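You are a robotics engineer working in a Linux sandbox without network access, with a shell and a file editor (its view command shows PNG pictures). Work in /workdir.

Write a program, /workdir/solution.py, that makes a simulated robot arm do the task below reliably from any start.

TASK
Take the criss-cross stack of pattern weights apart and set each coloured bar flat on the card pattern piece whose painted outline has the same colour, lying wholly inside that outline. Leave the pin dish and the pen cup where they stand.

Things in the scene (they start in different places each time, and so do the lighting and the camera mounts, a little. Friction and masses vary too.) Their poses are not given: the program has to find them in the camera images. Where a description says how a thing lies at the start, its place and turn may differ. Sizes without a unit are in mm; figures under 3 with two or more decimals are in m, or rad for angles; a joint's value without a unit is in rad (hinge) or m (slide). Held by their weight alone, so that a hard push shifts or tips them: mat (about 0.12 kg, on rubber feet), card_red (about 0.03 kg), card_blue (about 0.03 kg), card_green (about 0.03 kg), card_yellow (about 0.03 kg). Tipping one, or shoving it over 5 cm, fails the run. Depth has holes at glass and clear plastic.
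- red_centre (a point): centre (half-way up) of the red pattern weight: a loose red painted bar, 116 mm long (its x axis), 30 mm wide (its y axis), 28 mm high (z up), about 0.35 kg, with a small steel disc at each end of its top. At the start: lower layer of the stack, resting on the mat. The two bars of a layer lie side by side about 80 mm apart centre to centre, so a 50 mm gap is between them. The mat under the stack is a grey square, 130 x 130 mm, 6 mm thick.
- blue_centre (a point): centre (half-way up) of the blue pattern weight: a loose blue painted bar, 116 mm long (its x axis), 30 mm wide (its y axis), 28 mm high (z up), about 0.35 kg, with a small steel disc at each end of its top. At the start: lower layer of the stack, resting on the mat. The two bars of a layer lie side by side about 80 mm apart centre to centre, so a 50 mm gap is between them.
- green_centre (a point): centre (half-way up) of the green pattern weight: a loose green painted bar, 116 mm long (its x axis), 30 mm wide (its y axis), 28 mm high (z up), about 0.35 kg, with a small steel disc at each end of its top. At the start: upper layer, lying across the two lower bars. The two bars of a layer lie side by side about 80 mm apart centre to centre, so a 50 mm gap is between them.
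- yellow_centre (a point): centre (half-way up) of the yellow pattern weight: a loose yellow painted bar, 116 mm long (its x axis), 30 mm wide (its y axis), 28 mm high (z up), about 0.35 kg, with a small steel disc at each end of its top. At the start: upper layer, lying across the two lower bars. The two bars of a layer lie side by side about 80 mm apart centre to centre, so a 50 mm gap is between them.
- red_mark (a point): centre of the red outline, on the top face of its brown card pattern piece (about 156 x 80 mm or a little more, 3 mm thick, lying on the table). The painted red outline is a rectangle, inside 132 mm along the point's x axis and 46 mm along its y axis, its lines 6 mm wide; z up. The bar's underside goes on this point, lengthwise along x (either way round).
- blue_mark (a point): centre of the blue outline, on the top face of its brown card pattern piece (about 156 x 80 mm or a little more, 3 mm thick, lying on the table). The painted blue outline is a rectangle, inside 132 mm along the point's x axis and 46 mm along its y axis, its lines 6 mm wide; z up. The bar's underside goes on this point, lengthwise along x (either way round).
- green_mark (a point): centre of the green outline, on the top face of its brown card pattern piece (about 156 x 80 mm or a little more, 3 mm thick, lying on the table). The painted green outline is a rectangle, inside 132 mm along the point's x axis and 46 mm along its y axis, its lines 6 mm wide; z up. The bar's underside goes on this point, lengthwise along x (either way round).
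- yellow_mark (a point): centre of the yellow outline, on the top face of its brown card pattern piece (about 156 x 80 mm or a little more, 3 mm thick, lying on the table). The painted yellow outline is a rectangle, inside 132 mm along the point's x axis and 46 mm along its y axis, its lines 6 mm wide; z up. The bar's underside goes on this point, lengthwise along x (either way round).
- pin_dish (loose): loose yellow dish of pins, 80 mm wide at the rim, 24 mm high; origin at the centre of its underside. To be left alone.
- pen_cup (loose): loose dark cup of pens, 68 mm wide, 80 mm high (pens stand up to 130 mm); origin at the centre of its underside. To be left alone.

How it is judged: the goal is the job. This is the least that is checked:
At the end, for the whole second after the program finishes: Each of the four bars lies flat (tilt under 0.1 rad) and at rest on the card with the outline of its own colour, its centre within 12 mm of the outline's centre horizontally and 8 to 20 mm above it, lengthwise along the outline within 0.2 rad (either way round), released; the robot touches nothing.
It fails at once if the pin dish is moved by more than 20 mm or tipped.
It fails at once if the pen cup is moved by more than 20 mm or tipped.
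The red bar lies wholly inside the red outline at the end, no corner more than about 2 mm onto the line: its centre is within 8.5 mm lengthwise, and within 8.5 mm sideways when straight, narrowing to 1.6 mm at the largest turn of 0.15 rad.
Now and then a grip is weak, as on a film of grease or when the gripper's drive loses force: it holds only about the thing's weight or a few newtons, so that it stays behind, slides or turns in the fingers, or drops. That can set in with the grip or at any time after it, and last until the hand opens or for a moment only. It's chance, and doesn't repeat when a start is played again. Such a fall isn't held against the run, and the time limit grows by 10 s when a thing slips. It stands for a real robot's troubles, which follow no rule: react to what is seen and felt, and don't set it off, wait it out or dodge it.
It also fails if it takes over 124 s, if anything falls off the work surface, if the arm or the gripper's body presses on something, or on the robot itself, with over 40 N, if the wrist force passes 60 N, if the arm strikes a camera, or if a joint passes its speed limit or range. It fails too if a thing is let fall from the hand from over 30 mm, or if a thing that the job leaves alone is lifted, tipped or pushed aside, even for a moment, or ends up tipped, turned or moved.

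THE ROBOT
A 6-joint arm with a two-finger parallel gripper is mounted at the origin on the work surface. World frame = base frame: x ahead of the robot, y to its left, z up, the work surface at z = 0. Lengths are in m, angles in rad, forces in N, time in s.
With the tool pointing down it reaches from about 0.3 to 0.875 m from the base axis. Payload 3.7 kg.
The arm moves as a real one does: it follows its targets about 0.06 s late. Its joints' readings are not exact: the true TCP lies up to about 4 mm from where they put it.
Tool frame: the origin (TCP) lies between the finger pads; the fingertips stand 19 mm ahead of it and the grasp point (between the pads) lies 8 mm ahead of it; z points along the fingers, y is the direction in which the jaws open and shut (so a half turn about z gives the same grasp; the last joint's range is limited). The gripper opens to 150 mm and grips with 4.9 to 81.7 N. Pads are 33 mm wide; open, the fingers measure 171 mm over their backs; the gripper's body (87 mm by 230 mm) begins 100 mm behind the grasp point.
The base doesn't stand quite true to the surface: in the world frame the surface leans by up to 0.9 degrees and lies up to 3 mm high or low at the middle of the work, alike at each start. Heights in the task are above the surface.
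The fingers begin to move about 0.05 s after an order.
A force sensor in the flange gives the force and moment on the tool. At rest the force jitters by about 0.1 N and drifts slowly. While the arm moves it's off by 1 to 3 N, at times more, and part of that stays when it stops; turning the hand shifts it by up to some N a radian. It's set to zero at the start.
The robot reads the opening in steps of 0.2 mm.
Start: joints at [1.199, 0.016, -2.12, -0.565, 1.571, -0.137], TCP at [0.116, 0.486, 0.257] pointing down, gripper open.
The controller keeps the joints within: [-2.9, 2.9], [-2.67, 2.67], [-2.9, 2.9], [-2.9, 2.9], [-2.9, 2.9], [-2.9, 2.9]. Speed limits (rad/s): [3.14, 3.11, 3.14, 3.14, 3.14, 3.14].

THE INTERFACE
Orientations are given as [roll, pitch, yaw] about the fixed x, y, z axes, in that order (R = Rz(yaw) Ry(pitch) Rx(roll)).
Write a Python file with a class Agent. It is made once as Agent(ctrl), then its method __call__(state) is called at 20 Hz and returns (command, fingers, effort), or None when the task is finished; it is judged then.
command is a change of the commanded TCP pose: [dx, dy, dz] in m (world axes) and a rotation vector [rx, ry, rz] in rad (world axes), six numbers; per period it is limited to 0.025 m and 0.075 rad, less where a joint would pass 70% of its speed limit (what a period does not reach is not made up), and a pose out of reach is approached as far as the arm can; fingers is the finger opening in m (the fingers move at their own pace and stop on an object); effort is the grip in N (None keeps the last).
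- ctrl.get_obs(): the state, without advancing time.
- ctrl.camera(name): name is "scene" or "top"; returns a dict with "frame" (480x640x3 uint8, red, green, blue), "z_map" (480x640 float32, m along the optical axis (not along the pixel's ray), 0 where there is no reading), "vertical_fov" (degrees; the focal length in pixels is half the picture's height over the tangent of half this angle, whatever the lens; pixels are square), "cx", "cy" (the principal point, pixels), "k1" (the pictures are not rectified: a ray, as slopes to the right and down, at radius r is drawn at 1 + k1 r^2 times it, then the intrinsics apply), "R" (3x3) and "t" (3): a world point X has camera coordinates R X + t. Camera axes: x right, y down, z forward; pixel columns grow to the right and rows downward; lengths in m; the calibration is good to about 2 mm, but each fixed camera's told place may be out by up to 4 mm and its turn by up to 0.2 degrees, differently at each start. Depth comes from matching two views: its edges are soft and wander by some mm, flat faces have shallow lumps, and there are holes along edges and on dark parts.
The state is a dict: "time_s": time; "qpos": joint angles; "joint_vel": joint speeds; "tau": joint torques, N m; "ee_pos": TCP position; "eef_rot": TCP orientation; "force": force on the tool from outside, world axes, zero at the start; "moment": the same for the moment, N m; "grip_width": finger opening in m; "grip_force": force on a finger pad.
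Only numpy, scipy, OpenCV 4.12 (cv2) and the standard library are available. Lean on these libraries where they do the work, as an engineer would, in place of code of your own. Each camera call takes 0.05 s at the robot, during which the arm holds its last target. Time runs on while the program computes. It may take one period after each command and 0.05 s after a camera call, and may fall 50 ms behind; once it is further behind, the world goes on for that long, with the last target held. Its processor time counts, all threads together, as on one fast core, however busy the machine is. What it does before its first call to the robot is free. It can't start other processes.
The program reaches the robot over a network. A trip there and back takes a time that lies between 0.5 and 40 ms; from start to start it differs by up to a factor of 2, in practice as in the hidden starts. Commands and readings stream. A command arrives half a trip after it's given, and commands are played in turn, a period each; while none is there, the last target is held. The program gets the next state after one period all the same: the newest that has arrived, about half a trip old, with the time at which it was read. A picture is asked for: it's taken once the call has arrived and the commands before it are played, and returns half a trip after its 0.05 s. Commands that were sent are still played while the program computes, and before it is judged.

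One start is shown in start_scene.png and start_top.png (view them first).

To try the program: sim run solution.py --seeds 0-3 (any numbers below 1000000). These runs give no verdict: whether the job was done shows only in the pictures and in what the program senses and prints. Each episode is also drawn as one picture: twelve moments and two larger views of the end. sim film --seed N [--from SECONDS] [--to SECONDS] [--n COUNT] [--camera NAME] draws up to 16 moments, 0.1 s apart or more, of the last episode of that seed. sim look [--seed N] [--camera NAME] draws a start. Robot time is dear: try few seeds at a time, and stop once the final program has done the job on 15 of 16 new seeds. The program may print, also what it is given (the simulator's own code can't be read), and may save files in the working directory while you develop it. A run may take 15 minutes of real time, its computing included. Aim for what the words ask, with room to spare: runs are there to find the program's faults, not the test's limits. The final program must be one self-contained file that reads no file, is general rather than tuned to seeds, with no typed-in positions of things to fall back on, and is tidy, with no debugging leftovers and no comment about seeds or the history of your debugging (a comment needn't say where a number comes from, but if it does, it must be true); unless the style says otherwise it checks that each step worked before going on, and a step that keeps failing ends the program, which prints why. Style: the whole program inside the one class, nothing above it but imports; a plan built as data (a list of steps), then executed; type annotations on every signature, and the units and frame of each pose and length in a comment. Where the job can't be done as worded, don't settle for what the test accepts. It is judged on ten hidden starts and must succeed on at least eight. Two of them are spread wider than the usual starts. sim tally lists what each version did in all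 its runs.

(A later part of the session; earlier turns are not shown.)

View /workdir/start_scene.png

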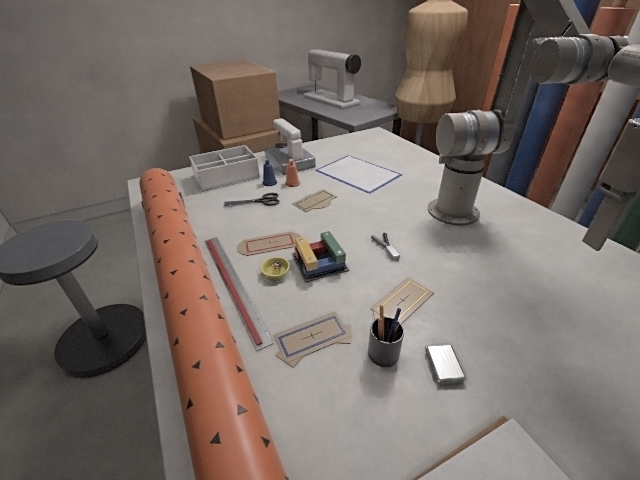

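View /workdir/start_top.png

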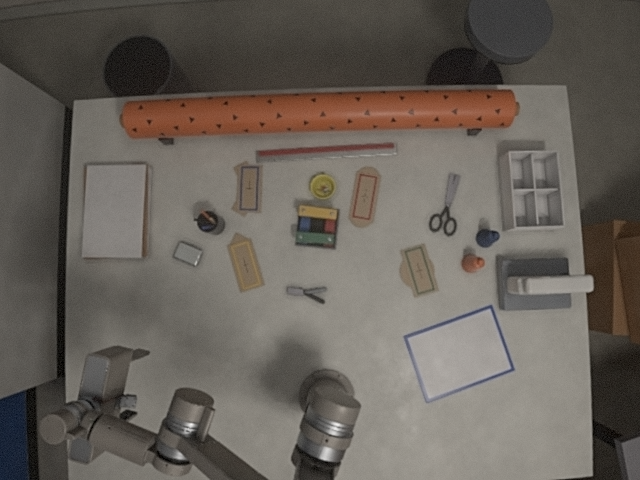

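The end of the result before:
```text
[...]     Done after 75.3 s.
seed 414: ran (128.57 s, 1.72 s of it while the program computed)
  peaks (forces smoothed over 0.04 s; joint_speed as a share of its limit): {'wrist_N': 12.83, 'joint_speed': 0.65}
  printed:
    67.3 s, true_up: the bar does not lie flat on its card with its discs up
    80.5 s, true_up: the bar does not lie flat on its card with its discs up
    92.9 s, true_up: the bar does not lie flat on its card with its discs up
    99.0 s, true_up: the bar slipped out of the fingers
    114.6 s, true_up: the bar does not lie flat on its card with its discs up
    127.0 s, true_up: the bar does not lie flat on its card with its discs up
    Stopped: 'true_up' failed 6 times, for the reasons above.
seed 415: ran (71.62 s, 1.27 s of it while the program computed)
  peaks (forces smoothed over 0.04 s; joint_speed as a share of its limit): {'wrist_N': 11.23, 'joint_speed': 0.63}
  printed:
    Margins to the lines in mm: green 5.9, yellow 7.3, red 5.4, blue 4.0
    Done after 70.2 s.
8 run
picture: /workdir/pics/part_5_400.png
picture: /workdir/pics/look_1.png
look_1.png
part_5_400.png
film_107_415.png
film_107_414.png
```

```bash
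cd /workdir; md5sum solution.py; cat solution.py | sed -n 1,460p
```

```bash
cd /workdir; cat solution.py | sed -n 461,1000p; cat logtail.py; ls pics | tail -30; ls data | tail -30
```

View /workdir/pics/film_107_414.png

```text
feeaf2c3ad66db028da517ad3bc6a214  solution.py
from collections.abc import Callable, Generator
from dataclasses import dataclass, field, replace
from itertools import product
from typing import Any

import cv2
import numpy as np
from scipy import ndimage
from scipy.optimize import linear_sum_assignment
from scipy.signal import convolve
from scipy.spatial.distance import cdist
from scipy.spatial.transform import Rotation, Slerp


class Agent:
    """Takes the stack of pattern weights apart and lays each bar inside its own outline.

    Lengths are in m, angles in rad, forces in N and times in s, unless noted. Frames:
      world    the robot's base frame, as its joint readings tell it.
      table    x, y: world x, y as the top camera tells them; z: height above the work surface.
      bar      origin at a bar's centre, x along it, z out of the face with the steel discs.
      outline  origin at an outline's centre on its card, x along it, z up.
      hand     the tool's axes (z along the fingers, y across the jaws), origin at the grasp point.
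    """

    Command = tuple[np.ndarray, float, float]  # TCP change (m, rad, world axes), opening (m), grip (N)
    Task = Generator[Command, None, Any]  # yields one command per period

    class StepFailed(Exception):
        """A step did not have its intended result; the message says why."""

    @dataclass(frozen=True)
    class Step:
        action: str  # name of the method that carries the step out
        arguments: tuple[str, ...]
        tries: int

    @dataclass(frozen=True)
    class Pose:
        pos: np.ndarray  # m, in the frame named where the pose is used
        rot: Rotation  # from the posed thing's axes to that frame

    @dataclass(frozen=True)
    class View:
        camera: dict[str, Any]  # calibration, world frame
        plane: np.ndarray  # the surface as this camera sees it: world z = plane . (x, y, 1), m
        rgb: np.ndarray  # per pixel, scaled so that the bare surface is (1, 1, 1)
        hsv: np.ndarray  # per pixel, hue in degrees
        points: np.ndarray  # per pixel, m, table frame
        time: float  # s
        bars: dict[str, "Agent.Pose"] = field(default_factory=dict)  # those found in it so far, table frame
        tracked: set[str] = field(default_factory=set)  # cards followed into it so far

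    @dataclass(frozen=True)
    class Grasp:
        pick: "Agent.Pose"  # hand pose, table frame
        place: "Agent.Pose"  # hand pose, table frame
        start: "Agent.Pose"  # bar pose, table frame
        goal: "Agent.Pose"  # bar pose, table frame
        span: float  # m, the bar's size between the pads
        opening: float  # m, finger opening on the way in and out

    # Colours.
    COLOURS = ("green", "yellow", "red", "blue")  # upper layer first
    BAR_PAINTS = {  # hue and its tolerance in degrees, least saturation
        "red": (0, 21, 0.1), "yellow": (43, 21, 0.1), "green": (150, 48, 0.04), "blue": (228, 40, 0.04)}
    LINE_TINTS = {  # direction from card to line in log red/green, log blue/green, half of log green
        "red": (0.7, -0.1, -0.7), "yellow": (0.1, -0.9, 0.4), "green": (-0.4, -0.3, -0.9), "blue": (-0.1, 0.6, -0.7)}
    PAINT_WEIGHTS = np.array([0.6, 1.9, -1.5])  # of log red, green, blue: yellow high, dark paint low

    # The things, m.
    BAR_HALF = np.array([0.058, 0.015, 0.014])  # bar frame
    DISC_X = 0.043  # bar frame, either way from the centre
    OUTLINE_HALF = np.array([0.066, 0.023])  # inside of the line, along and across
    LINE_WIDTH = 0.006
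    BARE_INSIDE = np.array([0.75, 0.3, 0])  # no unit: shrinks an outline onto the bare card within it
    CARD_TOP = 0.003  # table z
    PEN_TOP = 0.135  # table z, with a margin
    SEARCH_AREA = np.array([[0.22, -0.60], [0.85, 0.60]])  # lowest and highest table x, y

    # The hand, m, hand frame.
    TCP_TO_GRASP = 0.008
    TIP_Z = 0.011
    FINGER_HALF_X = 0.0165
    FINGER_THICKNESS = 0.012
    BODY_Z = -0.100
    BODY_HALF = np.array([0.0435, 0.115])
    WRIST_Z = -0.29
    OPENING = 0.066  # for a grasp across a bar
    FULL_OPENING = 0.149  # for a grasp by its ends

    # Motion and checks.
    PERIOD = 0.05  # s
    TRAVEL_Z = 0.19  # m, table z of the empty hand in transit
    LOOKOUT = np.array([0.16, 0.33])  # m, table x and |y|: the arm hides none of the work here
    GRASP_Z = 0.006  # m, grasp point above the bar's centre
    LEANING_GRASP_Z = 0.015  # m, the same towards a bar's edge; keeps the fingers' corners off the table
    REACH = (0.34, 0.84)  # m, from the base axis to the wrist, with the hand at the table
    EASY_REACH = (0.42, 0.75)  # m, the same, for the middle of a route
    MOST_TWIST = 2.6  # rad, of the hand from the arm's heading
    FLEX = 0.0015  # m, that the arm gives outwards when it touches a bar down
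    AMPLE_ROOM = 0.015  # m between the hand and any obstacle
    TRAVEL_SPEED = 0.42  # m/s
    CARRY_SPEED = 0.15  # m/s
    TURN_SPEED = 1.3  # rad/s
    LOWERING_SPEED = 0.05  # m/s
    FEELING_SPEED = 0.012  # m/s, slow enough to stop gently on contact
    GRIP = 30.0  # N
    PLACING_GRIP = 12.0  # N, lets the bar slide rather than jam if it touches down early
    LIGHT_GRIP = 6.0  # N, lets a bar that has slipped settle flat between the pads
    GOOD_MARGIN = 0.0035  # m from every corner out to the line; a centred bar has 0.008
    ROUGH_MARGIN = -0.016  # m, a bar on its card but still to be centred
    CREEP_RATE = 0.04  # 1/s, a bar's usual creeping speed over its lengthwise offset
    CREEP_SPEED = 0.0002  # m/s, where that levels off
    TIME_LIMIT = 124.0  # s
    CENTRING_TIME = 5.0  # s, allowance for centring one bar, or for the look afterwards

    def __init__(self, ctrl: Any) -> None:
        self.ctrl = ctrl
        self.state: dict[str, Any] = {}
        self.opening = self.OPENING  # m, commanded
        self.effort = self.GRIP
        self.held_span: float | None = None  # m, while a bar should be in the hand
        self.commanded: Agent.Pose | None = None  # TCP, world frame
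        self.rays: dict[str, np.ndarray] = {}  # per camera and pixel, camera frame, z = 1
        self.view: Agent.View | None = None  # the latest picture from the top camera
        self.surface = np.zeros(3)  # world z = surface . (x, y, 1), m
        self.marks: dict[str, Agent.Pose] = {}  # outline centres, table frame
        self.surveyed_view: Agent.View | None = None  # with the cards still bare
        self.surveyed_marks: dict[str, Agent.Pose] = {}  # outline centres then, table frame
        self.offset = np.zeros(2)  # m, world x, y minus table x, y
        self.offset_cov = np.eye(2) * 0.006**2  # m^2
        self.card_offsets: dict[str, np.ndarray] = {}  # m, the same offset as found at each card
        self.first_sightings: dict[str, tuple[float, float]] = {}  # s, and m along the outline, since set down
        self.last_move_clean = False
        self.roll_heading = np.array([0.0, 1.0, 0.0])  # table frame: a dropped bar rolls the way it was going
        self.runner = self.execute(self.build_plan())

    def __call__(self, state: dict[str, Any]) -> Command | None:
        self.state = state
        self.commanded = self.commanded or self.measured_tcp()
        return next(self.runner, None)

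    # ------------------------------------------------------------------ plan

    def build_plan(self) -> list[Step]:
        plan = [self.Step("survey", (), tries=3), self.Step("feel_surface", (), tries=3)]
        plan += [self.Step("deliver", (colour,), tries=7) for colour in self.COLOURS]
        plan += [self.Step("true_up", (), tries=6)]
        return plan

    def execute(self, plan: list[Step]) -> Task:
        for step in plan:
            name = " ".join((step.action, *step.arguments))
            for _ in range(step.tries):
                try:
                    yield from getattr(self, step.action)(*step.arguments)
                    break
                except self.StepFailed as failure:
                    print(f"{self.state['time_s']:.1f} s, {name}: {failure}")
                    yield from self.withdraw_and_look()
            else:
                print(f"Stopped: '{name}' failed {step.tries} times, for the reasons above.")
                return
        print(f"Done after {self.state['time_s']:.1f} s.")

    def survey(self) -> Task:
        """Finds the work surface and the four outlines."""
        yield self.command()
        self.view = self.take_view("top")
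        self.surface = (self.view.plane + self.take_view("scene").plane) / 2
        self.marks = self.find_marks()
        self.surveyed_view, self.surveyed_marks = self.view, dict(self.marks)

    def feel_surface(self) -> Task:
        """Touches a card with the shut fingers, as the cameras tell the surface's height only roughly."""
        bar = self.find_bar(self.COLOURS[0])
        obstacles = self.find_obstacles(bar)
        touches = [self.Pose(mark.pos + [0, 0, self.TIP_Z], Rotation.from_euler("xz", [np.pi, yaw]))
                   for mark in self.marks.values() for yaw in (0, np.pi / 2)]  # hand poses, table frame
        touches = [hand for hand in touches if self.is_reachable(hand) and self.clearance(hand, 0, obstacles) > 0.025]
        if not touches:
            raise self.StepFailed("no card has room round it for the hand")
        middle = np.mean([bar.pos, *(mark.pos for mark in self.marks.values())], axis=0)
        touch = touches[np.argmin([np.linalg.norm(hand.pos - middle) for hand in touches])]
        doubt = 0.016  # m, either way
        self.opening = 0.0
        yield from self.travel(self.at_height(touch, touch.pos[2] + doubt + 0.004))
        yield from self.settle()
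        deepest = self.at_height(touch, touch.pos[2] - doubt)
        if not (yield from self.lower(deepest, self.FEELING_SPEED, 4.0, self.state["force"][2])):
            raise self.StepFailed("the fingers felt no card where the cameras saw one")
        self.surface[2] += self.hand_pose().pos[2] - touch.pos[2]

    def deliver(self, colour: str) -> Task:
        """Brings a bar to its card from wherever it lies; centring it finely is left to `true_up`."""
        if self.check(colour) >= self.ROUGH_MARGIN:
            return
        bar = self.find_bar(colour)
        obstacles = self.find_obstacles(bar)
        goals = self.resting_poses(colour, bar)
        upright = self.shows_discs(bar)
        grasp = self.choose_grasp(bar, goals[:1], obstacles) if upright else self.choose_righting(bar, goals, obstacles)
        if grasp is None:
            raise self.StepFailed("no grasp leaves room for the hand and the arm")
        route = self.choose_route(grasp, obstacles)
        rolled_towards = (grasp.goal.rot * bar.rot.inv()).apply(self.roll_heading)

        self.first_sightings.pop(colour, None)
        cautious, self.last_move_clean = not (self.last_move_clean and upright), False
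        yield from self.pick(grasp, cautious)
        yield from self.carry(route)
        self.last_move_clean = yield from self.place(grasp)
        self.roll_heading = rolled_towards  # so that any further quarter turn goes on the same way
        yield from self.withdraw_and_look()
        if self.check(colour) < self.ROUGH_MARGIN:
            raise self.StepFailed("the bar does not lie flat on its card with its discs up")
        if upright and self.last_move_clean:
            self.learn_offset(colour, grasp)

    def true_up(self) -> Task:
        """Centres bars until one picture shows all four well inside their lines.

        An off-centre bar creeps along its card, so this is done last and in one quick round.
        """
        for colour in self.COLOURS:
            yield from self.deliver(colour)
        if min(self.check(colour) for colour in self.COLOURS) < self.wanted_margin():
            grasps = {}
            for colour in self.bars_to_centre():
                grasps[colour] = yield from self.centre(colour)
            yield from self.withdraw_and_look()
            for colour, grasp in grasps.items():
                if grasp is not None and self.check(colour) > 0:
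                    self.learn_card_offset(colour, grasp)
        margins = {colour: self.check(colour) for colour in self.COLOURS}
        report = ", ".join(f"{colour} {margin * 1000:.1f}" for colour, margin in margins.items())
        if min(margins.values()) < self.wanted_margin():
            raise self.StepFailed(f"a bar is too near its line (margins in mm: {report})")
        print(f"Margins to the lines in mm: {report}")

    def wanted_margin(self) -> float:
        """The least margin in m to finish with, which shrinks as time runs out."""
        return float(np.interp(self.time_left() / self.CENTRING_TIME, [2, 6], [0.0, self.GOOD_MARGIN]))

    def time_left(self) -> float:
        return self.TIME_LIMIT - self.state["time_s"]

    def bars_to_centre(self) -> list[str]:
        """The bars that would be near their lines by the end of a round, nearest the hand first."""
        bars = {colour: self.find_bar(colour) for colour in self.COLOURS}
        worst_first = sorted(bars, key={colour: self.margin(colour, bar) for colour, bar in bars.items()}.get)
        chosen = worst_first[:1]
        for _ in worst_first[1:]:
            duration = (len(chosen) + 1) * self.CENTRING_TIME
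            due = [colour for colour in worst_first if colour not in chosen
                   and self.margin(colour, self.forecast(colour, bars[colour], duration)) < self.GOOD_MARGIN + 0.0005]
            if due and duration + self.CENTRING_TIME < self.time_left():
                chosen.append(due[0])
        hand = self.hand_pose().pos
        return sorted(chosen, key={colour: abs(bar.pos[1] - hand[1]) for colour, bar in bars.items()}.get)

    def centre(self, colour: str) -> Task:
        """Lifts a bar just off its card and sets it back in the middle; returns the grasp, if any had room."""
        seen = self.find_bar(colour)
        goal = self.resting_poses(colour, seen)[0]
        bar = self.at_height(self.forecast(colour, seen, self.CENTRING_TIME / 2), goal.pos[2])
        grasp = self.choose_grasp(bar, [goal], self.find_obstacles(seen))
        if grasp is None:
            print(f"No room to centre the {colour} bar.")
            return None
        jaws = grasp.place.rot.apply([0, 1, 0])
        shift = jaws * (jaws[:2] @ (self.card_offsets.get(colour, self.offset) - self.offset))
        pick, place = (replace(hand, pos=hand.pos + shift) for hand in (grasp.pick, grasp.place))
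        del self.first_sightings[colour]
        yield from self.pick(replace(grasp, pick=pick), cautious=False)
        self.effort = self.PLACING_GRIP
        yield from self.follow([self.at_height(hand, pick.pos[2] + 0.008) for hand in (pick, place)] + [place], 0.04)
        yield from self.wait(0.15)
        yield from self.release(grasp)
        return grasp

    def check(self, colour: str) -> float:
        """A bar's margin in m in the latest picture; minus infinity unless it is upright at card height."""
        bar = self.find_bar(colour)
        if colour not in self.view.tracked:
            self.marks[colour] = self.track_mark(colour)
            self.view.tracked.add(colour)
        on_card = abs(bar.pos[2] - self.BAR_HALF[2] - self.CARD_TOP) < 0.007
        flat = bar.rot.apply([0, 0, 1])[2] > np.cos(0.1)
        if not (on_card and flat and self.shows_discs(bar)):
            return -np.inf
        self.first_sightings.setdefault(colour, (self.view.time, self.seen_from(self.marks[colour], bar.pos)[0]))
        return self.margin(colour, bar)

    def forecast(self, colour: str, bar: Pose, seconds: float) -> Pose:
        """Where a bar seen on its card (table frame) will have crept to, `seconds` from now.

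        Its speed is the one seen since it was set down, weighed against the usual one.
        """
        mark = self.marks[colour]
        along = self.seen_from(mark, bar.pos)[0]
        first_time, first_along = self.first_sightings[colour]
        usual = np.clip(along * self.CREEP_RATE, -self.CREEP_SPEED, self.CREEP_SPEED)
        weight = 10.0  # s of watching that the usual speed is worth
        speed = (along - first_along + usual * weight) / (self.view.time - first_time + weight)
        creep = speed * (self.state["time_s"] + seconds - self.view.time)
        return replace(bar, pos=bar.pos + mark.rot.apply([creep, 0, 0]))

    def margin(self, colour: str, bar: Pose) -> float:
        """Least distance in m from a corner of the bar (table frame) out to its outline."""
        corners = self.placed(bar, self.BAR_HALF * [[1, 1, 0], [1, -1, 0], [-1, 1, 0], [-1, -1, 0]])
        return float((self.OUTLINE_HALF - abs(self.seen_from(self.marks[colour], corners)[:, :2])).min())

    def learn_offset(self, colour: str, grasp: Grasp) -> None:
        """Kalman update of the camera-to-robot offset from where a delivered bar is seen to lie.

        The jaws centre the bar, but along the pads it keeps the error it was picked with.
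        """
        error = self.find_bar(colour).pos[:2] - grasp.goal.pos[:2]  # m, table frame
        pads_at_pick, pads_at_place = (hand.rot.apply([1, 0, 0])[:2] for hand in (grasp.pick, grasp.place))
        model = np.eye(2) - np.outer(pads_at_place, pads_at_pick)
        cov = self.offset_cov + np.eye(2) * 0.001**2
        gain = cov @ model.T @ np.linalg.inv(model @ cov @ model.T + np.eye(2) * 0.0015**2)
        self.card_offsets[colour] = self.offset
        self.learn_card_offset(colour, grasp)
        self.offset = self.offset - gain @ error
        self.offset_cov = cov - gain @ model @ cov

    def learn_card_offset(self, colour: str, grasp: Grasp) -> None:
        """Corrects the offset at one card by the error, across the jaws, of the bar just set on it."""
        jaws = grasp.place.rot.apply([0, 1, 0])[:2]
        error = self.find_bar(colour).pos[:2] - grasp.goal.pos[:2]  # m, table frame
        trust = 0.6 if grasp.span > self.OPENING else 1.0  # along the bar, part of the error is creep
        self.card_offsets[colour] = self.card_offsets.get(colour, self.offset) - trust * jaws * (jaws @ error)

    # ------------------------------------------------------------ perception

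    def take_view(self, name: str) -> View:
        """Averages a few pictures from one camera and fits the work surface to them."""
        shots = [self.ctrl.camera(name) for _ in range(3)]
        camera = shots[0]
        depths = np.array([shot["z_map"] for shot in shots])
        readings = (depths > 0).sum(axis=0)
        depth = depths.sum(axis=0) / np.maximum(readings, 1)
        nearest = ndimage.distance_transform_edt(readings == 0, return_distances=False, return_indices=True)
        if name not in self.rays:
            pixels = np.dstack(np.meshgrid(np.arange(depth.shape[1]), np.arange(depth.shape[0])))
            slopes = cv2.undistortPoints(pixels.reshape(-1, 1, 2).astype(np.float32), *self.lens(camera))
            self.rays[name] = np.dstack([slopes.reshape(pixels.shape), np.ones(depth.shape)])
        points = (self.rays[name] * depth[tuple(nearest)][..., None] - camera["t"]) @ camera["R"]

        near_surface = self.in_search_area(points) & (abs(points[..., 2]) < 0.02)
        sample = points[near_surface][::5]
        design = np.column_stack([sample[:, :2], np.ones(len(sample))])
        bare = np.ones(len(sample), bool)
        for _ in range(5):
            plane = np.linalg.lstsq(design[bare], sample[bare, 2], rcond=None)[0]
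            residual = sample[:, 2] - design @ plane
            bare = abs(residual) < 2.3 * residual[bare].std()
        points[..., 2] -= points[..., :2] @ plane[:2] + plane[2]

        rgb = np.mean([shot["frame"] for shot in shots], axis=0, dtype=np.float32) + 1
        rgb /= np.median(rgb[near_surface][::5], axis=0)
        return self.View(camera, plane, rgb, cv2.cvtColor(rgb, cv2.COLOR_RGB2HSV), points, self.state["time_s"])

    @staticmethod
    def lens(camera: dict[str, Any]) -> tuple[np.ndarray, np.ndarray]:
        """OpenCV's camera matrix (pixels) and distortion coefficients."""
        focal = camera["frame"].shape[0] / 2 / np.tan(np.radians(camera["vertical_fov"]) / 2)
        matrix = np.array([[focal, 0, camera["cx"]], [0, focal, camera["cy"]], [0, 0, 1]])
        return matrix, np.array([camera["k1"], 0, 0, 0])

    def in_search_area(self, points: np.ndarray) -> np.ndarray:
        (x0, y0), (x1, y1) = self.SEARCH_AREA
        return (points[..., 0] > x0) & (points[..., 0] < x1) & (points[..., 1] > y0) & (points[..., 1] < y1)

    def sample(self, image: np.ndarray, points: np.ndarray, view: View | None = None) -> np.ndarray:
        """A view's image where points (m, table frame, shape rows x columns x 3) appear in it."""
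        view = view or self.view
        world = points.copy()
        world[..., 2] += points[..., :2] @ view.plane[:2] + view.plane[2]
        local = world @ view.camera["R"].T + view.camera["t"]
        slopes = local[..., :2] / local[..., 2:]
        matrix, distortion = self.lens(view.camera)
        slopes *= 1 + distortion[0] * (slopes**2).sum(axis=-1, keepdims=True)
        pixels = (slopes * matrix[0, 0] + matrix[:2, 2]).astype(np.float32)
        return cv2.remap(image, pixels, None, cv2.INTER_LINEAR, borderMode=cv2.BORDER_REPLICATE)

    @staticmethod
    def rectangle(half: np.ndarray, z: float = 0.0) -> tuple[np.ndarray, np.ndarray]:
        """Points (m) along a centred rectangle's sides, short of its corners, and their normals."""
        points, normals = [], []
        for axis in (0, 1):
            along = np.linspace(-1, 1, int(half[1 - axis] / 0.002)) * (half[1 - axis] - 0.005)
            for sign in (-1, 1):
                normal = sign * np.eye(3)[axis]
                points.append(normal * half[axis] + np.outer(along, np.eye(3)[1 - axis]) + [0, 0, z])
                normals.append(np.tile(normal, (len(along), 1)))
        return np.vstack(points), np.vstack(normals)

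    def refine(self, pose: Pose, probes: np.ndarray, score: Callable[[np.ndarray], np.ndarray]) -> Pose:
        """Slides and turns a pose (table frame) to where the picture scores best, coarse to fine.

        `probes` are sets of points (m) in the posed thing's frame; `score` takes their colours,
        shaped trials x sets x points x 3, and gives one number per trial.
        """
        for reach, step in ((3, 0.0016), (2, 0.0007), (2, 0.00025)):  # steps each way, m
            trials = np.mgrid[(slice(-reach, reach + 1),) * 3].reshape(3, -1).T * step
            shifts = trials * [1, 1, 0]
            turns = Rotation.from_euler("z", trials[:, 2] / self.BAR_HALF[0]) * pose.rot
            points = probes.reshape(-1, 3) @ turns.as_matrix().transpose(0, 2, 1) + (pose.pos + shifts)[:, None]
            best = int(score(self.sample(self.view.rgb, points).reshape(-1, *probes.shape)).argmax())
            pose = self.Pose(pose.pos + shifts[best], turns[best])
        return pose

    def find_marks(self) -> dict[str, Pose]:
        """The outlines' poses (table frame): the four clearest thin rectangles on brown card."""
        cell = 0.0025  # m per cell of the table map
        xs, ys = (np.arange(low, high, cell) for low, high in self.SEARCH_AREA.T)
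        grid = np.dstack(np.meshgrid(xs, ys, [self.CARD_TOP], indexing="ij"))
        picture = self.sample(self.view.rgb, grid)
        hue, saturation, _ = cv2.split(cv2.cvtColor(picture, cv2.COLOR_RGB2HSV))
        flat = self.sample(self.view.points, grid)[..., 2] < 0.012
        brown = (flat & (hue > 10) & (hue < 65) & (saturation > 0.08) & (saturation < 0.45)).astype(np.float32)
        paint = np.clip(np.log(picture) @ self.PAINT_WEIGHTS * 100 + 128, 0, 255).astype(np.float32)
        lines = np.clip((paint - cv2.medianBlur(paint.round().astype(np.uint8), 11)) / 100, -0.1, 0.1) * flat

        # Each score is the weaker of two opposite half outlines, times how brown the inside is.
        line, normals = self.rectangle(self.OUTLINE_HALF + self.LINE_WIDTH / 2)
        reach = int(np.linalg.norm(line, axis=1).max() / cell) + 2  # cells

        def mean_over(image: np.ndarray, points: np.ndarray, turn: Rotation) -> np.ndarray:
            kernel = np.zeros((2 * reach + 1,) * 2, np.float32)
            np.add.at(kernel, tuple(np.rint(turn.apply(points)[:, :2] / cell).astype(int).T + reach), 1 / len(points))
            return cv2.filter2D(image, -1, kernel, borderType=cv2.BORDER_CONSTANT)

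        turns = Rotation.from_euler("z", np.arange(-90, 90, 4), degrees=True)
        half = normals.sum(axis=1) > 0
        scores = []
        for turn in turns:
            first, second = mean_over(lines, line[half], turn), mean_over(lines, line[~half], turn)
            strength = np.clip(0, np.minimum(first, second), np.maximum(first, second))
            scores.append(strength * mean_over(brown, line * self.BARE_INSIDE, turn))
        scores = np.dstack(scores)
        best = abs(scores).max(axis=2)

        marks = []
        for _ in self.COLOURS:
            peak = np.unravel_index(best.argmax(), best.shape)
            if best[peak] < 0.04:
                raise self.StepFailed(f"only {len(marks)} outlines are to be seen")
            index = int(abs(scores[peak]).argmax())
            marks.append(self.fit_mark(self.Pose(grid[peak], turns[index]), light=scores[peak][index] > 0))
            best[np.linalg.norm(grid - grid[peak], axis=2) < 0.07] = 0
        return self.name_marks(marks)

    def name_marks(self, marks: list[Pose]) -> dict[str, Pose]:
        """Gives each outline (table frame) the colour whose tint its line has, no colour twice."""
        line, _ = self.rectangle(self.OUTLINE_HALF + self.LINE_WIDTH / 2)
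```

```text
        probes = np.array([line, line * self.BARE_INSIDE])
        tints = []
        for mark in marks:
            colours = self.sample(self.view.rgb, self.placed(mark, probes))
            on, inside = np.median(np.log(colours), axis=1)
            red, green, blue = on - inside
            tints.append([red - green, blue - green, green / 2])
        likeness = 1 - cdist([self.LINE_TINTS[colour] for colour in self.COLOURS], tints, "cosine")
        rows, columns = linear_sum_assignment(likeness, maximize=True)
        if likeness[rows, columns].min() < 0.6:
            raise self.StepFailed("the outlines do not show the four expected colours")
        return {self.COLOURS[row]: marks[column] for row, column in zip(rows, columns)}

    def fit_mark(self, mark: Pose, light: bool) -> Pose:
        """Refines the pose (table frame) of an outline that is lighter, or else darker, than its card."""
        line, normals = self.rectangle(self.OUTLINE_HALF + self.LINE_WIDTH / 2)

        def contrast(colours: np.ndarray) -> np.ndarray:
            on, inside, outside = (np.log(colours) @ self.PAINT_WEIGHTS).mean(axis=2).T
            return (on - (inside + outside) / 2) * (1 if light else -1)

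        return self.refine(mark, line + np.multiply.outer([0, -self.LINE_WIDTH, self.LINE_WIDTH], normals), contrast)

    def track_mark(self, colour: str) -> Pose:
        """An outline's pose now (table frame), from matching its card to the survey's picture.

        The match is on brownness, which shadows hardly change, and keeps clear of raised things.
        """
        first, mark = self.surveyed_marks[colour], self.marks[colour]
        probes = np.mgrid[-0.1:0.101:0.005, -0.05:0.051:0.005, 0:1].reshape(3, -1).T[None]  # m, outline frame
        clear = np.ones(probes.shape[1], bool)
        for view, pose in ((self.surveyed_view, first), (self.view, mark)):
            raised = cv2.dilate(cv2.medianBlur(view.points[..., 2].astype(np.float32), 3), np.ones((5, 5)))
            clear &= self.sample(raised, self.placed(pose, probes), view)[0] < 0.012
        probes = probes[:, clear]
        before = self.sample(self.surveyed_view.rgb, self.placed(first, probes), self.surveyed_view)

        def match(colours: np.ndarray) -> np.ndarray:
            change = np.log(colours[:, 0] / before) @ [1, 0, -1]
            return -np.log1p(((change - np.median(change, axis=1, keepdims=True)) / 0.03) ** 2).mean(axis=1)

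        for _ in range(15):
            previous, mark = mark, self.refine(mark, probes, match)
            if np.linalg.norm(mark.pos - previous.pos) < 0.002 and mark.rot.approx_equal(previous.rot, atol=0.03):
                break
        return mark

    def find_bar(self, colour: str) -> Pose:
        """The pose (table frame) of an uncovered bar in the latest picture, taking its top for the true one."""
        if colour not in self.view.bars:
            self.view.bars[colour] = self.fit_bar(self.spot_bar(colour))
        return self.view.bars[colour]

    def spot_bar(self, colour: str) -> Pose:
        """The rough pose (table frame) of the raised patch of a colour that is most like a bar."""
        hue, saturation, value = cv2.split(self.view.hsv)
        points = self.view.points
        paint_hue, tolerance, least_saturation = self.BAR_PAINTS[colour]
        painted = (abs((hue - paint_hue + 180) % 360 - 180) < tolerance) & (saturation > least_saturation)
        shining = cv2.morphologyEx(value, cv2.MORPH_TOPHAT, np.ones((7, 7))) > 0.2 * value  # as the discs may
        raised = (points[..., 2] > 0.019) & (points[..., 2] < 0.11) & self.in_search_area(points)
        mask = cv2.morphologyEx(((painted | shining) & raised).astype(np.uint8), cv2.MORPH_CLOSE, np.ones((3, 3)))
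        count, labels = cv2.connectedComponents(cv2.morphologyEx(mask, cv2.MORPH_OPEN, np.ones((5, 5))))
        candidates = []
        for label in range(1, count):
            patch = (labels == label).astype(np.uint8)
            blob = points[patch > 0]
            top = np.percentile(blob[:, 2], 70)
            blob = blob[blob[:, 2] > top - 0.02]
            centre = blob.mean(axis=0)
            if painted[patch > 0].mean() < 0.7 or np.linalg.norm(centre[:2]) > self.REACH[1]:
                continue
            variances, axes = np.linalg.eigh(np.cov(blob[:, :2].T))
            misfit = np.linalg.norm(np.sqrt(3 * abs(variances[::-1])) - self.BAR_HALF[:2])  # m
            around = cv2.dilate(patch, np.ones((11, 11))) > cv2.dilate(patch, np.ones((7, 7)))
            misfit += 0.025 * (points[around, 2] > top - 0.012).mean()  # a bar stands free, an edge does not
            candidates.append((misfit, label, centre, np.arctan2(axes[1, 1], axes[0, 1])))
        if not candidates or min(candidates)[0] > 0.02:
            raise self.StepFailed(f"the {colour} bar is not to be seen whole")
        _, label, centre, yaw = min(candidates)

        blob = self.seen_from(self.Pose(centre, Rotation.from_euler("z", yaw)), points[labels == label])
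        spine = blob[(abs(blob[:, 0]) < 0.048) & (abs(blob[:, 1]) < 0.008)]
        slope, rise = np.polyfit(spine[:, 0], spine[:, 2], 1)
        rot = Rotation.from_euler("yz", [-np.arctan(slope) if abs(slope) > 0.08 else 0, yaw])
        return self.Pose(centre + [0, 0, rise] - rot.apply([0, 0, self.BAR_HALF[2]]), rot)

    def disc_probes(self) -> np.ndarray:
        """Points (m, bar frame) on the two steel discs, and as many on the paint round them."""
        angles = np.linspace(0, 2 * np.pi, 16, endpoint=False)
        ring = np.column_stack([np.cos(angles), np.sin(angles), 0 * angles])
        radii = (np.tile([[0.0015], [0.004]], (8, 1)), 0.0095)
        centres = [[sign * self.DISC_X, 0, self.BAR_HALF[2]] for sign in (-1, 1)]
        return np.array([np.vstack([centre + radius * ring for centre in centres]) for radius in radii])

    def shows_discs(self, bar: Pose) -> bool:
        """Whether the top of a bar (table frame) is plainly greyer where its discs should be."""
        return self.disc_greyness(bar) > 0.33

    def disc_greyness(self, bar: Pose) -> float:
        """The share of chroma, plus that of saturation, which a bar (table frame) loses at its discs.

        Dull discs show best in the first, shining ones in the second.
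        """
        discs = self.disc_probes()[0]
        probes = np.array([discs, discs - np.sign(discs) * [0.016, 0, 0]])
        colours = self.sample(self.view.rgb, self.placed(bar, probes))
        on_discs, on_paint = np.ptp([colours, np.log(colours)], axis=3).mean(axis=2).T
        return float((1 - on_discs / on_paint).sum())

    def paint_of(self, bar: Pose) -> np.ndarray:
        """The colour seen in the middle of the top of a bar (table frame)."""
        middle, _ = self.rectangle(np.array([0.03, 0.007]), self.BAR_HALF[2])
        return np.median(self.sample(self.view.rgb, self.placed(bar, middle[None]))[0], axis=0)

    @staticmethod
    def unlikeness(colours: np.ndarray, paint: np.ndarray) -> np.ndarray:
        """0 where a colour is the paint's, rising to 1 where it is plainly another."""
        return np.tanh(np.linalg.norm(np.log(colours / paint), axis=-1) / 0.4)

    def fit_bar(self, bar: Pose) -> Pose:
        """Refines a bar's pose (table frame) on the edges and the discs of its top."""
        edges, normals = self.rectangle(self.BAR_HALF[:2], self.BAR_HALF[2])
        discs = self.disc_probes()
        probes = np.hstack([edges + np.multiply.outer([0.003, -0.003], normals), discs])
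        weights = np.concatenate([np.full(len(edges), 1 / len(edges)), np.full(discs.shape[1], 1 / discs.shape[1])])
        paint = self.paint_of(bar)

        def contrast(colours: np.ndarray) -> np.ndarray:
            unlike = self.unlikeness(colours, paint)
            return (unlike[:, 0] - unlike[:, 1]) @ weights

        return self.refine(self.refine(bar, probes, contrast), probes, contrast)

    def find_obstacles(self, bar: Pose) -> np.ndarray:
        """Points (m, table frame) on the tops of everything but the given bar."""
        points = self.view.points.copy()
        inside = self.in_search_area(points)
        # Depth misses the thin pens, so a tall, dark or grey thing is taken to be as tall as they can stand.
        count, labels = cv2.connectedComponents((inside & (points[..., 2] > 0.038)).astype(np.uint8))
        for label in range(1, count):
            blob = labels == label
            _, saturation, value = np.median(self.view.hsv[blob], axis=0)
            if 0.075 < points[blob, 2].max() < 0.15 and saturation * value < 0.13 and value < 0.8:
                points[blob, 2] = np.maximum(points[blob, 2], self.PEN_TOP)
        despeckled = np.minimum(points[..., 2], cv2.medianBlur(points[..., 2].astype(np.float32), 3))
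        points = points[inside & (despeckled > 0.008)]
        # Soft depth edges smear the bar along the camera's lines of sight.
        to_camera = -self.view.camera["t"] @ self.view.camera["R"] - points
        level_with_top = points + to_camera * (bar.pos[2] + self.BAR_HALF[2] - points[:, 2:]) / to_camera[:, 2:]
        on_bar = self.seen_from(bar, np.array([points, level_with_top]))
        own = (abs(on_bar[..., :2]) < self.BAR_HALF[:2] + 0.009).all(axis=2)
        return points[~own.any(axis=0)]

    @staticmethod
    def seen_from(pose: Pose, points: np.ndarray) -> np.ndarray:
        """Points (m) taken from the frame a pose is given in to the posed thing's own frame."""
        return (points - pose.pos) @ pose.rot.as_matrix()

    @staticmethod
    def placed(pose: Pose, points: np.ndarray) -> np.ndarray:
        """Points (m) taken from a posed thing's own frame to the frame its pose is given in."""
        return pose.pos + points @ pose.rot.as_matrix().T

    # ------------------------------------------------------ grasps and routes

    def resting_poses(self, colour: str, bar: Pose) -> list[Pose]:
        """The two ways round a bar can lie in its outline (table frame), the lesser turn first."""
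        mark = self.marks[colour]
        same_way = mark.rot.apply([1, 0, 0]) @ bar.rot.apply([1, 0, 0]) > 0
        centre = mark.pos + [0, 0, self.BAR_HALF[2]]
        turns = (0, np.pi) if same_way else (np.pi, 0)
        return [self.Pose(centre, mark.rot * Rotation.from_euler("z", turn)) for turn in turns]

    def choose_grasp(self, bar: Pose, goals: list[Pose], obstacles: np.ndarray) -> Grasp | None:
        """The plainest grasp that has room both at the bar and at one of its goals (table frame).

        A bar on its side is held by its ends, the hand leaning halfway between its present top and
        its true one.
        """
        up = bar.rot.as_matrix()[2]  # bar frame
        lean = Rotation.from_euler("x", np.arctan2(-up[1], up[2]) / 2)
        # Grasp point (m, leaning bar frame), turn about the fingers (rad), opening (m), handicap (m).
        if lean.magnitude() > 0.1:
            options = [([0, 0, self.LEANING_GRASP_Z], np.pi / 2, self.FULL_OPENING, 0.0)]
            obstacles = np.vstack([obstacles, obstacles * [1, 1, 0.6]])  # a leaning hand can meet their sides
        else:
            options = [([0, 0, self.GRASP_Z], np.pi / 2, self.FULL_OPENING, 0.004)]
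            options += [([shift, 0, self.GRASP_Z], 0.0, opening, abs(shift) * 0.2 + (self.OPENING - opening) * 0.15)
                        for shift in (0.0, 0.012, -0.012, 0.024, -0.024) for opening in (self.OPENING, 0.058)]
        above_support = obstacles[obstacles[:, 2] > bar.pos[2] - abs(up) @ self.BAR_HALF + 0.006]
        rated = []
        for (rank, goal), (point, turn, opening, handicap) in product(enumerate(goals), options):
            ways = [lean * Rotation.from_euler("xz", [np.pi, turn + flip]) for flip in (0, np.pi)]
            pairs = [[self.Pose(pose.pos + (pose.rot * lean).apply(point), pose.rot * way) for pose in (bar, goal)]
                     for way in ways]
            pick, place = pairs[np.argmin([max(abs(self.twist(hand)) for hand in pair) for pair in pairs])]
            room = min(self.clearance(pick, opening, above_support), self.clearance(place, opening, obstacles))
            if room > 0 and self.is_reachable(pick) and self.is_reachable(place):
                crowding = max(self.AMPLE_ROOM - room, 0) ** 2 / self.AMPLE_ROOM
                grasp = self.Grasp(pick, place, bar, goal, 2 * self.BAR_HALF[0 if turn else 1], opening)
                rated.append((crowding + handicap + 0.002 * rank, len(rated), grasp))
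        return min(rated)[2] if rated else None

    def choose_righting(self, bar: Pose, goals: list[Pose], obstacles: np.ndarray) -> Grasp | None:
        """A grasp that gives a rolled bar a quarter turn back on its way to a goal (table frame).

        Failing that, one that lays it on its card unturned, where it can be righted next.
        """
        side = np.copysign(1, bar.rot.apply([0, 1, 0]) @ self.roll_heading)  # of bar y, where the discs should be
        roll = Rotation.from_euler("x", -side * np.pi / 2)
        grasp = self.choose_grasp(replace(bar, rot=bar.rot * roll), goals, obstacles)
        for goal in goals:
            if grasp is None and self.choose_grasp(replace(goal, rot=goal.rot * roll), goals, obstacles):
                grasp = self.choose_grasp(bar, [goal], obstacles)
        return grasp

    def is_reachable(self, hand: Pose) -> bool:
        """Whether the arm can take a hand pose (table frame); leaning towards the base folds it up."""
        wrist = np.linalg.norm((hand.pos + hand.rot.apply([0, 0, self.WRIST_Z]))[:2])
        nearest = max(self.REACH[0], np.linalg.norm(hand.pos[:2]) - 0.035)
        return bool(nearest < wrist < self.REACH[1] and abs(self.twist(hand)) < self.MOST_TWIST)

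    @staticmethod
    def twist(hand: Pose) -> float:
        """The angle in rad from the arm's heading to the x axis of a hand pose (table frame)."""
        return float(np.angle(complex(*hand.rot.apply([1, 0, 0])[:2]) / complex(*hand.pos[:2])))

    def turns_between(self, start: Pose, goal: Pose, shares: np.ndarray) -> Rotation:
        """Hand rotations at shares of the way between two poses (table frame), within the wrist's range."""
        first, last = (np.arctan2(pose.pos[1], pose.pos[0]) + self.twist(pose) for pose in (start, goal))
        lean = (start.rot.inv() * Rotation.from_euler("z", first - last) * goal.rot).as_rotvec()
        spin = Rotation.from_euler("z", shares * (last - first))
        return spin * start.rot * Rotation.from_rotvec(np.outer(shares, lean))

    def clearance(self, hand: Pose, opening: float, obstacles: np.ndarray) -> float:
        """Distance in m from the fingers and body at a pose (table frame) to the nearest obstacle.

        Heights are known better than places, so gaps along the fingers count double.
        """
        x, y, z = self.seen_from(hand, obstacles).T
        half = self.FINGER_THICKNESS / 2
        fingers = [abs(x) - self.FINGER_HALF_X, abs(abs(y) - opening / 2 - half) - half, 2 * (z - self.TIP_Z)]
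        body = [abs(x) - self.BODY_HALF[0], abs(y) - self.BODY_HALF[1], 2 * (z - self.BODY_Z)]
        return float(np.linalg.norm(np.maximum([fingers, body], 0), axis=1).min(initial=1.0))

    def choose_route(self, grasp: Grasp, obstacles: np.ndarray) -> list[Pose]:
        """Hand poses (table frame) of a low, level path that goes round things rather than over them."""
        start, end = grasp.pick.pos[:2], grasp.place.pos[:2]
        distance = np.linalg.norm(end - start)
        sideways = np.array([start[1] - end[1], end[0] - start[0]]) / max(distance, 1e-6)
        shares = np.linspace(0, 1, 25)
        turns = self.turns_between(grasp.pick, grasp.place, shares)
        bar_turns = turns * grasp.pick.rot.inv() * grasp.start.rot
        bar_shifts = turns.apply(self.seen_from(grasp.pick, grasp.start.pos))  # m, from the grasp point
        hangs = abs(bar_turns.as_matrix()[:, 2]) @ self.BAR_HALF - bar_shifts[:, 2]  # m, down to the bar's lowest point
        margin = 0.022  # m, all round the bar and the hand
        obstacles = obstacles[::2]
        rated = []
        for bulge in (0.0, 0.05, -0.05, 0.1, -0.1, 0.15, -0.15, 0.2, -0.2):  # m
            path = start + np.outer(shares, end - start) + np.outer(bulge * np.sin(np.pi * shares), sideways)
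            radii = np.linalg.norm(path, axis=1)
            strain = abs(radii - np.clip(radii, *self.EASY_REACH)).max()  # m
            level = max(grasp.pick.pos[2], grasp.place.pos[2], hangs.max() + self.CARD_TOP) + margin
            overflown = 0.0  # share of the path
            for xy, turn, along, shift, hang in zip(path, turns, bar_turns.apply([1, 0, 0]), bar_shifts, hangs):
                near = obstacles[(abs(obstacles[:, :2] - xy) < 0.25).all(axis=1)]
                from_bar = (near[:, :2] - xy - shift[:2]) @ [[along[0], -along[1]], [along[1], along[0]]]
                top = near[(abs(from_bar) < self.BAR_HALF[:2] + margin + 0.01).all(axis=1), 2].max(initial=0)
                overflown += (top > 0.013) / len(path)
                level = max(level, top + hang + margin)
                while self.clearance(self.Pose(np.append(xy, level), turn), grasp.span, near) < margin:
                    level += 0.005
            length = np.linalg.norm(np.diff(path, axis=0), axis=1).sum()
            route = [self.Pose(np.append(xy, level), turn) for xy, turn in zip(path, turns)]
            rated.append((length * (1 + 4 * overflown) + 5 * level + 30 * strain, len(rated), route))
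        return min(rated)[2]

    # -------------------------------------------------------------- handling

    def pick(self, grasp: Grasp, cautious: bool) -> Task:
        """Grips the bar; if `cautious`, the fingers feel their way down past its top."""
        self.effort = self.GRIP
        for command in self.travel(self.at_height(grasp.pick, grasp.pick.pos[2] + 0.028)):
            yield command
            if self.hand_at(self.commanded).pos[2] > self.PEN_TOP:  # lower down, the fingers may be round a bar
                self.opening = grasp.opening
        if not (yield from self.settle()):
            raise self.StepFailed("the arm does not reach the bar")
        if not self.fingers_at(grasp.opening):
            yield from self.wait_for_fingers()
            if not self.fingers_at(grasp.opening):
                raise self.StepFailed("the fingers do not take their opening")
        speed = self.FEELING_SPEED if cautious else self.LOWERING_SPEED
        touched = yield from self.lower(grasp.pick, speed, 5.0, self.state["force"][2])
        if touched and self.hand_pose().pos[2] > grasp.pick.pos[2] + 0.005:
            raise self.StepFailed("a finger met something on the way down")
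        yield from self.wait(0.1)
        self.opening = 0.0
        yield from self.wait_for_fingers()
        if not self.fingers_at(grasp.span):
            width = self.state["grip_width"]
            yield from self.release(grasp)
            raise self.StepFailed(f"the fingers closed to {width * 1000:.0f} mm")
        self.held_span = grasp.span

    def carry(self, route: list[Pose]) -> Task:
        """Lifts the bar to the start of a route (hand poses, table frame) and follows it."""
        yield from self.follow(route[:1], 0.12)
        yield from self.follow(route[1:], self.CARRY_SPEED)

    def place(self, grasp: Grasp) -> Task:
        """Sets the bar down by feel; returns whether it touched down at the expected height."""
        outwards = grasp.place.pos * [1, 1, 0] / np.linalg.norm(grasp.place.pos[:2])
        seat = replace(grasp.place, pos=grasp.place.pos - self.FLEX * outwards)  # table frame
        height = seat.pos[2]
        self.effort = self.PLACING_GRIP
        yield from self.settle()
        hanging = self.state["force"][2]
        touched = yield from self.lower(self.at_height(seat, height + 0.010), self.LOWERING_SPEED, 4.0, hanging)
        if not touched:
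            touched = yield from self.lower(self.at_height(seat, height - 0.008), self.FEELING_SPEED, 3.0, hanging)
        early = self.hand_pose().pos[2] > height + 0.006
        if early:
            self.effort = self.LIGHT_GRIP
            yield from self.wait(0.25)
            yield from self.lower(seat, self.FEELING_SPEED, 16.0, hanging)
        if seat.rot.apply([0, 0, -1])[2] < 0.9:  # a leaning fingertip may be on the card, and would drag it
            clear = self.at_height(seat, self.hand_pose().pos[2] + 0.002)
            yield from self.follow([clear], self.LOWERING_SPEED)
        yield from self.release(grasp)
        return touched and not early

    def release(self, grasp: Grasp) -> Task:
        self.held_span, self.opening = None, grasp.opening
        yield from self.wait_for_fingers()

    def withdraw_and_look(self) -> Task:
        """Raises the empty hand, swings it out of the top camera's way and takes a new picture."""
        self.held_span = None
        x, y = self.LOOKOUT * [1, np.copysign(1, self.hand_pose().pos[1])]
        yield from self.travel(self.Pose(np.array([x, y, self.TRAVEL_Z]), Rotation.from_euler("x", np.pi)))
        self.view = self.take_view("top")
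        yield self.command()

    # ---------------------------------------------------------------- motion

    def measured_tcp(self) -> Pose:
        """The measured pose of the TCP, world frame."""
        return self.Pose(np.array(self.state["ee_pos"]), Rotation.from_euler("xyz", self.state["eef_rot"]))

    def hand_at(self, tcp: Pose) -> Pose:
        """The hand's pose (table frame) for a pose of the TCP (world frame)."""
        pos = tcp.pos + tcp.rot.apply([0, 0, self.TCP_TO_GRASP])
        return self.Pose(pos - [*self.offset, self.surface @ [*(pos[:2] - self.offset), 1]], tcp.rot)

    def hand_pose(self) -> Pose:
        """The measured pose of the hand, table frame."""
        return self.hand_at(self.measured_tcp())

    def at_height(self, pose: Pose, z: float) -> Pose:
        """The pose moved to table z (m)."""
        return replace(pose, pos=np.append(pose.pos[:2], z))

    def command(self, target: Pose | None = None) -> Command:
        """This period's command, towards a hand pose (table frame) or else to hold still."""
        if self.held_span is not None and self.state["grip_width"] < self.held_span - 0.008:
            raise self.StepFailed("the bar slipped out of the fingers")
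        change = np.zeros(6)
        if target is not None:
            pos = target.pos + [*self.offset, self.surface @ [*target.pos[:2], 1]]
            tcp = self.Pose(pos - target.rot.apply([0, 0, self.TCP_TO_GRASP]), target.rot)
            change = np.concatenate([tcp.pos - self.commanded.pos, (tcp.rot * self.commanded.rot.inv()).as_rotvec()])
            self.commanded = tcp
            if self.held_span is not None and np.linalg.norm(change[:2]) > 0.002:
                self.roll_heading = change[:3] * [1, 1, 0]
        return change, self.opening, self.effort

    def wait(self, seconds: float) -> Task:
        for _ in range(round(seconds / self.PERIOD)):
            yield self.command()

    def settle(self) -> Task:
        """Lets the arm come to rest, and makes up whatever its speed limits cut from the last move.

        Returns whether it is at its target.
        """
        goal = self.hand_at(self.commanded)
        for _ in range(3):
            for _ in range(2):
                yield from self.wait(0.25)
                hand = self.hand_pose()
                if np.linalg.norm(hand.pos - goal.pos) < 0.002 and hand.rot.approx_equal(goal.rot, atol=0.008):
                    return True
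            self.commanded = self.measured_tcp()
            yield from self.follow([goal], self.CARRY_SPEED)
        return False

    def fingers_at(self, opening: float) -> bool:
        """Whether the fingers stand at about this opening (m)."""
        return abs(self.state["grip_width"] - opening) < 0.006

    def wait_for_fingers(self) -> Task:
        yield from self.wait(0.2)
        for _ in range(30):
            before = self.state["grip_width"]
            yield from self.wait(0.1)
            if self.fingers_at(self.opening) or abs(self.state["grip_width"] - before) < 0.0005:
                return

    def travel(self, goal: Pose) -> Task:
        """Swings the hand round the base to a pose (table frame), rising to the transit height on the way."""
        start = self.hand_at(self.commanded)
        shares = np.linspace(0, 1, 20)
        first, last = complex(*start.pos[:2]), complex(*goal.pos[:2])
        arc = first * (last / first) ** shares
        turns = self.turns_between(start, goal, shares)
        path = [self.Pose(np.array([xy.real, xy.imag, self.TRAVEL_Z]), turn) for xy, turn in zip(arc, turns)]
        yield from self.follow([*path, goal], self.TRAVEL_SPEED)

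    def follow(self, path: list[Pose], speed: float) -> Task:
        """Moves through hand poses (table frame) from rest to rest, at up to `speed` m/s, rounding corners."""
        path = [self.hand_at(self.commanded), *path]
        places = np.array([pose.pos for pose in path])
        turns = Rotation.concatenate([pose.rot for pose in path])
        legs = np.maximum(np.linalg.norm(np.diff(places, axis=0), axis=1) / speed,
                          (turns[1:] * turns[:-1].inv()).magnitude() / self.TURN_SPEED)  # s at full speed
        knots = np.concatenate([[0], np.cumsum(legs + 1e-6)])
        if knots[-1] < 0.005:
            return
        count = int(np.ceil(knots[-1] / self.PERIOD))
        moments = np.pad(np.linspace(0, knots[-1], count + 1), (6, 7), mode="edge")
        track = np.column_stack([moments, *(np.interp(moments, knots, axis) for axis in places.T)])
        window = np.hanning(10)[1:-1, None]
        track = convolve(track, window / window.sum(), mode="valid")
        for place, turn in zip(track[:, 1:], Slerp(knots, turns)(np.clip(track[:, 0], 0, knots[-1]))):
            yield self.command(self.Pose(place, turn))

    def lower(self, goal: Pose, speed: float, limit: float, baseline: float) -> Task:
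        """Descends to a pose (table frame) at `speed` m/s.

        Stops and returns True as soon as the upward force exceeds `baseline` by `limit` N.
        """
        z = self.hand_at(self.commanded).pos[2]
        while z > goal.pos[2]:
            if self.state["force"][2] - baseline > limit:
                yield self.command(self.at_height(goal, max(z, self.hand_pose().pos[2] - 0.0005)))
                return True
            z = max(z - speed * self.PERIOD, goal.pos[2])
            yield self.command(self.at_height(goal, z))
        return False

import pickle
_Base=Agent
class Agent(_Base):
    def __init__(s,ctrl):
        s.log=[];s.views=[];s.phase='';s.id=None
        super().__init__(ctrl)
    def __call__(s,st):
        r=super().__call__(st)
        s.log.append((s.phase,st,None if r is None else (r[1],r[2]),s.commanded and s.commanded.pos))
        if r is None:
            s.views.append(('scene',st['time_s'],[s.ctrl.camera('scene')]))
            pickle.dump(dict(log=s.log,views=s.views),open('data/r_%s.pkl'%s.id,'wb'));print('id',s.id)
        return r
    def take_view(s,name):
        real=s.ctrl;shots=[]
        class P:
            def camera(_,n): shots.append(real.camera(n));return shots[-1]
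        s.ctrl=P();v=super().take_view(name);s.ctrl=real
        s.views.append((name,s.state['time_s'],[dict(shots[0],frame=np.mean([k['frame'] for k in shots],0).round().astype(np.uint8),z_map=np.median([k['z_map'] for k in shots],0).astype(np.float32))]))
        if s.id is None: s.id=int(abs(shots[0]['t'][0])*1e6)
        return v
    def pick(s,g,*a,**k):
        s.phase='pick';print('%.1f pick'%s.state['time_s'],g.pick.pos.round(3),g.place.pos.round(3),g.span,g.opening,'lean',g.pick.rot.apply([0,0,-1]).round(1),g.place.rot.apply([0,0,-1]).round(1));yield from super().pick(g,*a,**k)
    def carry(s,r):
        s.phase='carry';yield from super().carry(r)
    def place(s,g):
        s.phase='place';r=yield from super().place(g);print('   seat err',((s.hand_pose().pos-g.place.pos)*1000).round(1),r);return r
    def withdraw_and_look(s):
        s.phase='look';yield from super().withdraw_and_look()
    def learn_card_offset(s,c,g):
        super().learn_card_offset(c,g);print('   err',c,((s.find_bar(c).pos-g.goal.pos)[:2]*1000).round(1),'offset',(s.offset*1000).round(1))
    def feel_surface(s):
        z=s.surface[2];yield from super().feel_surface();print('   dz',round((s.surface[2]-z)*1000,1),(s.surface@[.5,0,1]).round(4))
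film_84_315.png
film_84_316.png
film_84_317.png
film_84_318.png
film_84_319.png
film_84_320.png
film_84_321.png
film_84_322.png
film_84_323.png
film_84_324.png
film_84_325.png
film_84_326.png
film_84_327.png
film_84_328.png
film_84_329.png
film_99_400.png
film_99_401.png
film_99_402.png
film_99_403.png
film_99_404.png
film_99_405.png
film_99_406.png
film_99_407.png
look_1.png
part_0_4.png
part_1_4.png
part_2_12.png
part_3_12.png
part_4_102.png
part_5_400.png
g1_30153.pkl
g2_6502.pkl
g3_230.pkl
g4_12298.pkl
g5_10123.pkl
g6_30744.pkl
g7_12532.pkl
gx10_7135.pkl
gx11_10740.pkl
gx12_20759.pkl
gx13_20747.pkl
gx14_14008.pkl
gx8_6275.pkl
gx9_27866.pkl
r_10123.pkl
r_12298.pkl
r_12532.pkl
r_14239.pkl
r_19681.pkl
r_230.pkl
r_23383.pkl
r_27557.pkl
r_2810.pkl
r_28723.pkl
r_30153.pkl
r_30744.pkl
r_31032.pkl
r_38777.pkl
r_5910.pkl
r_8151.pkl
```

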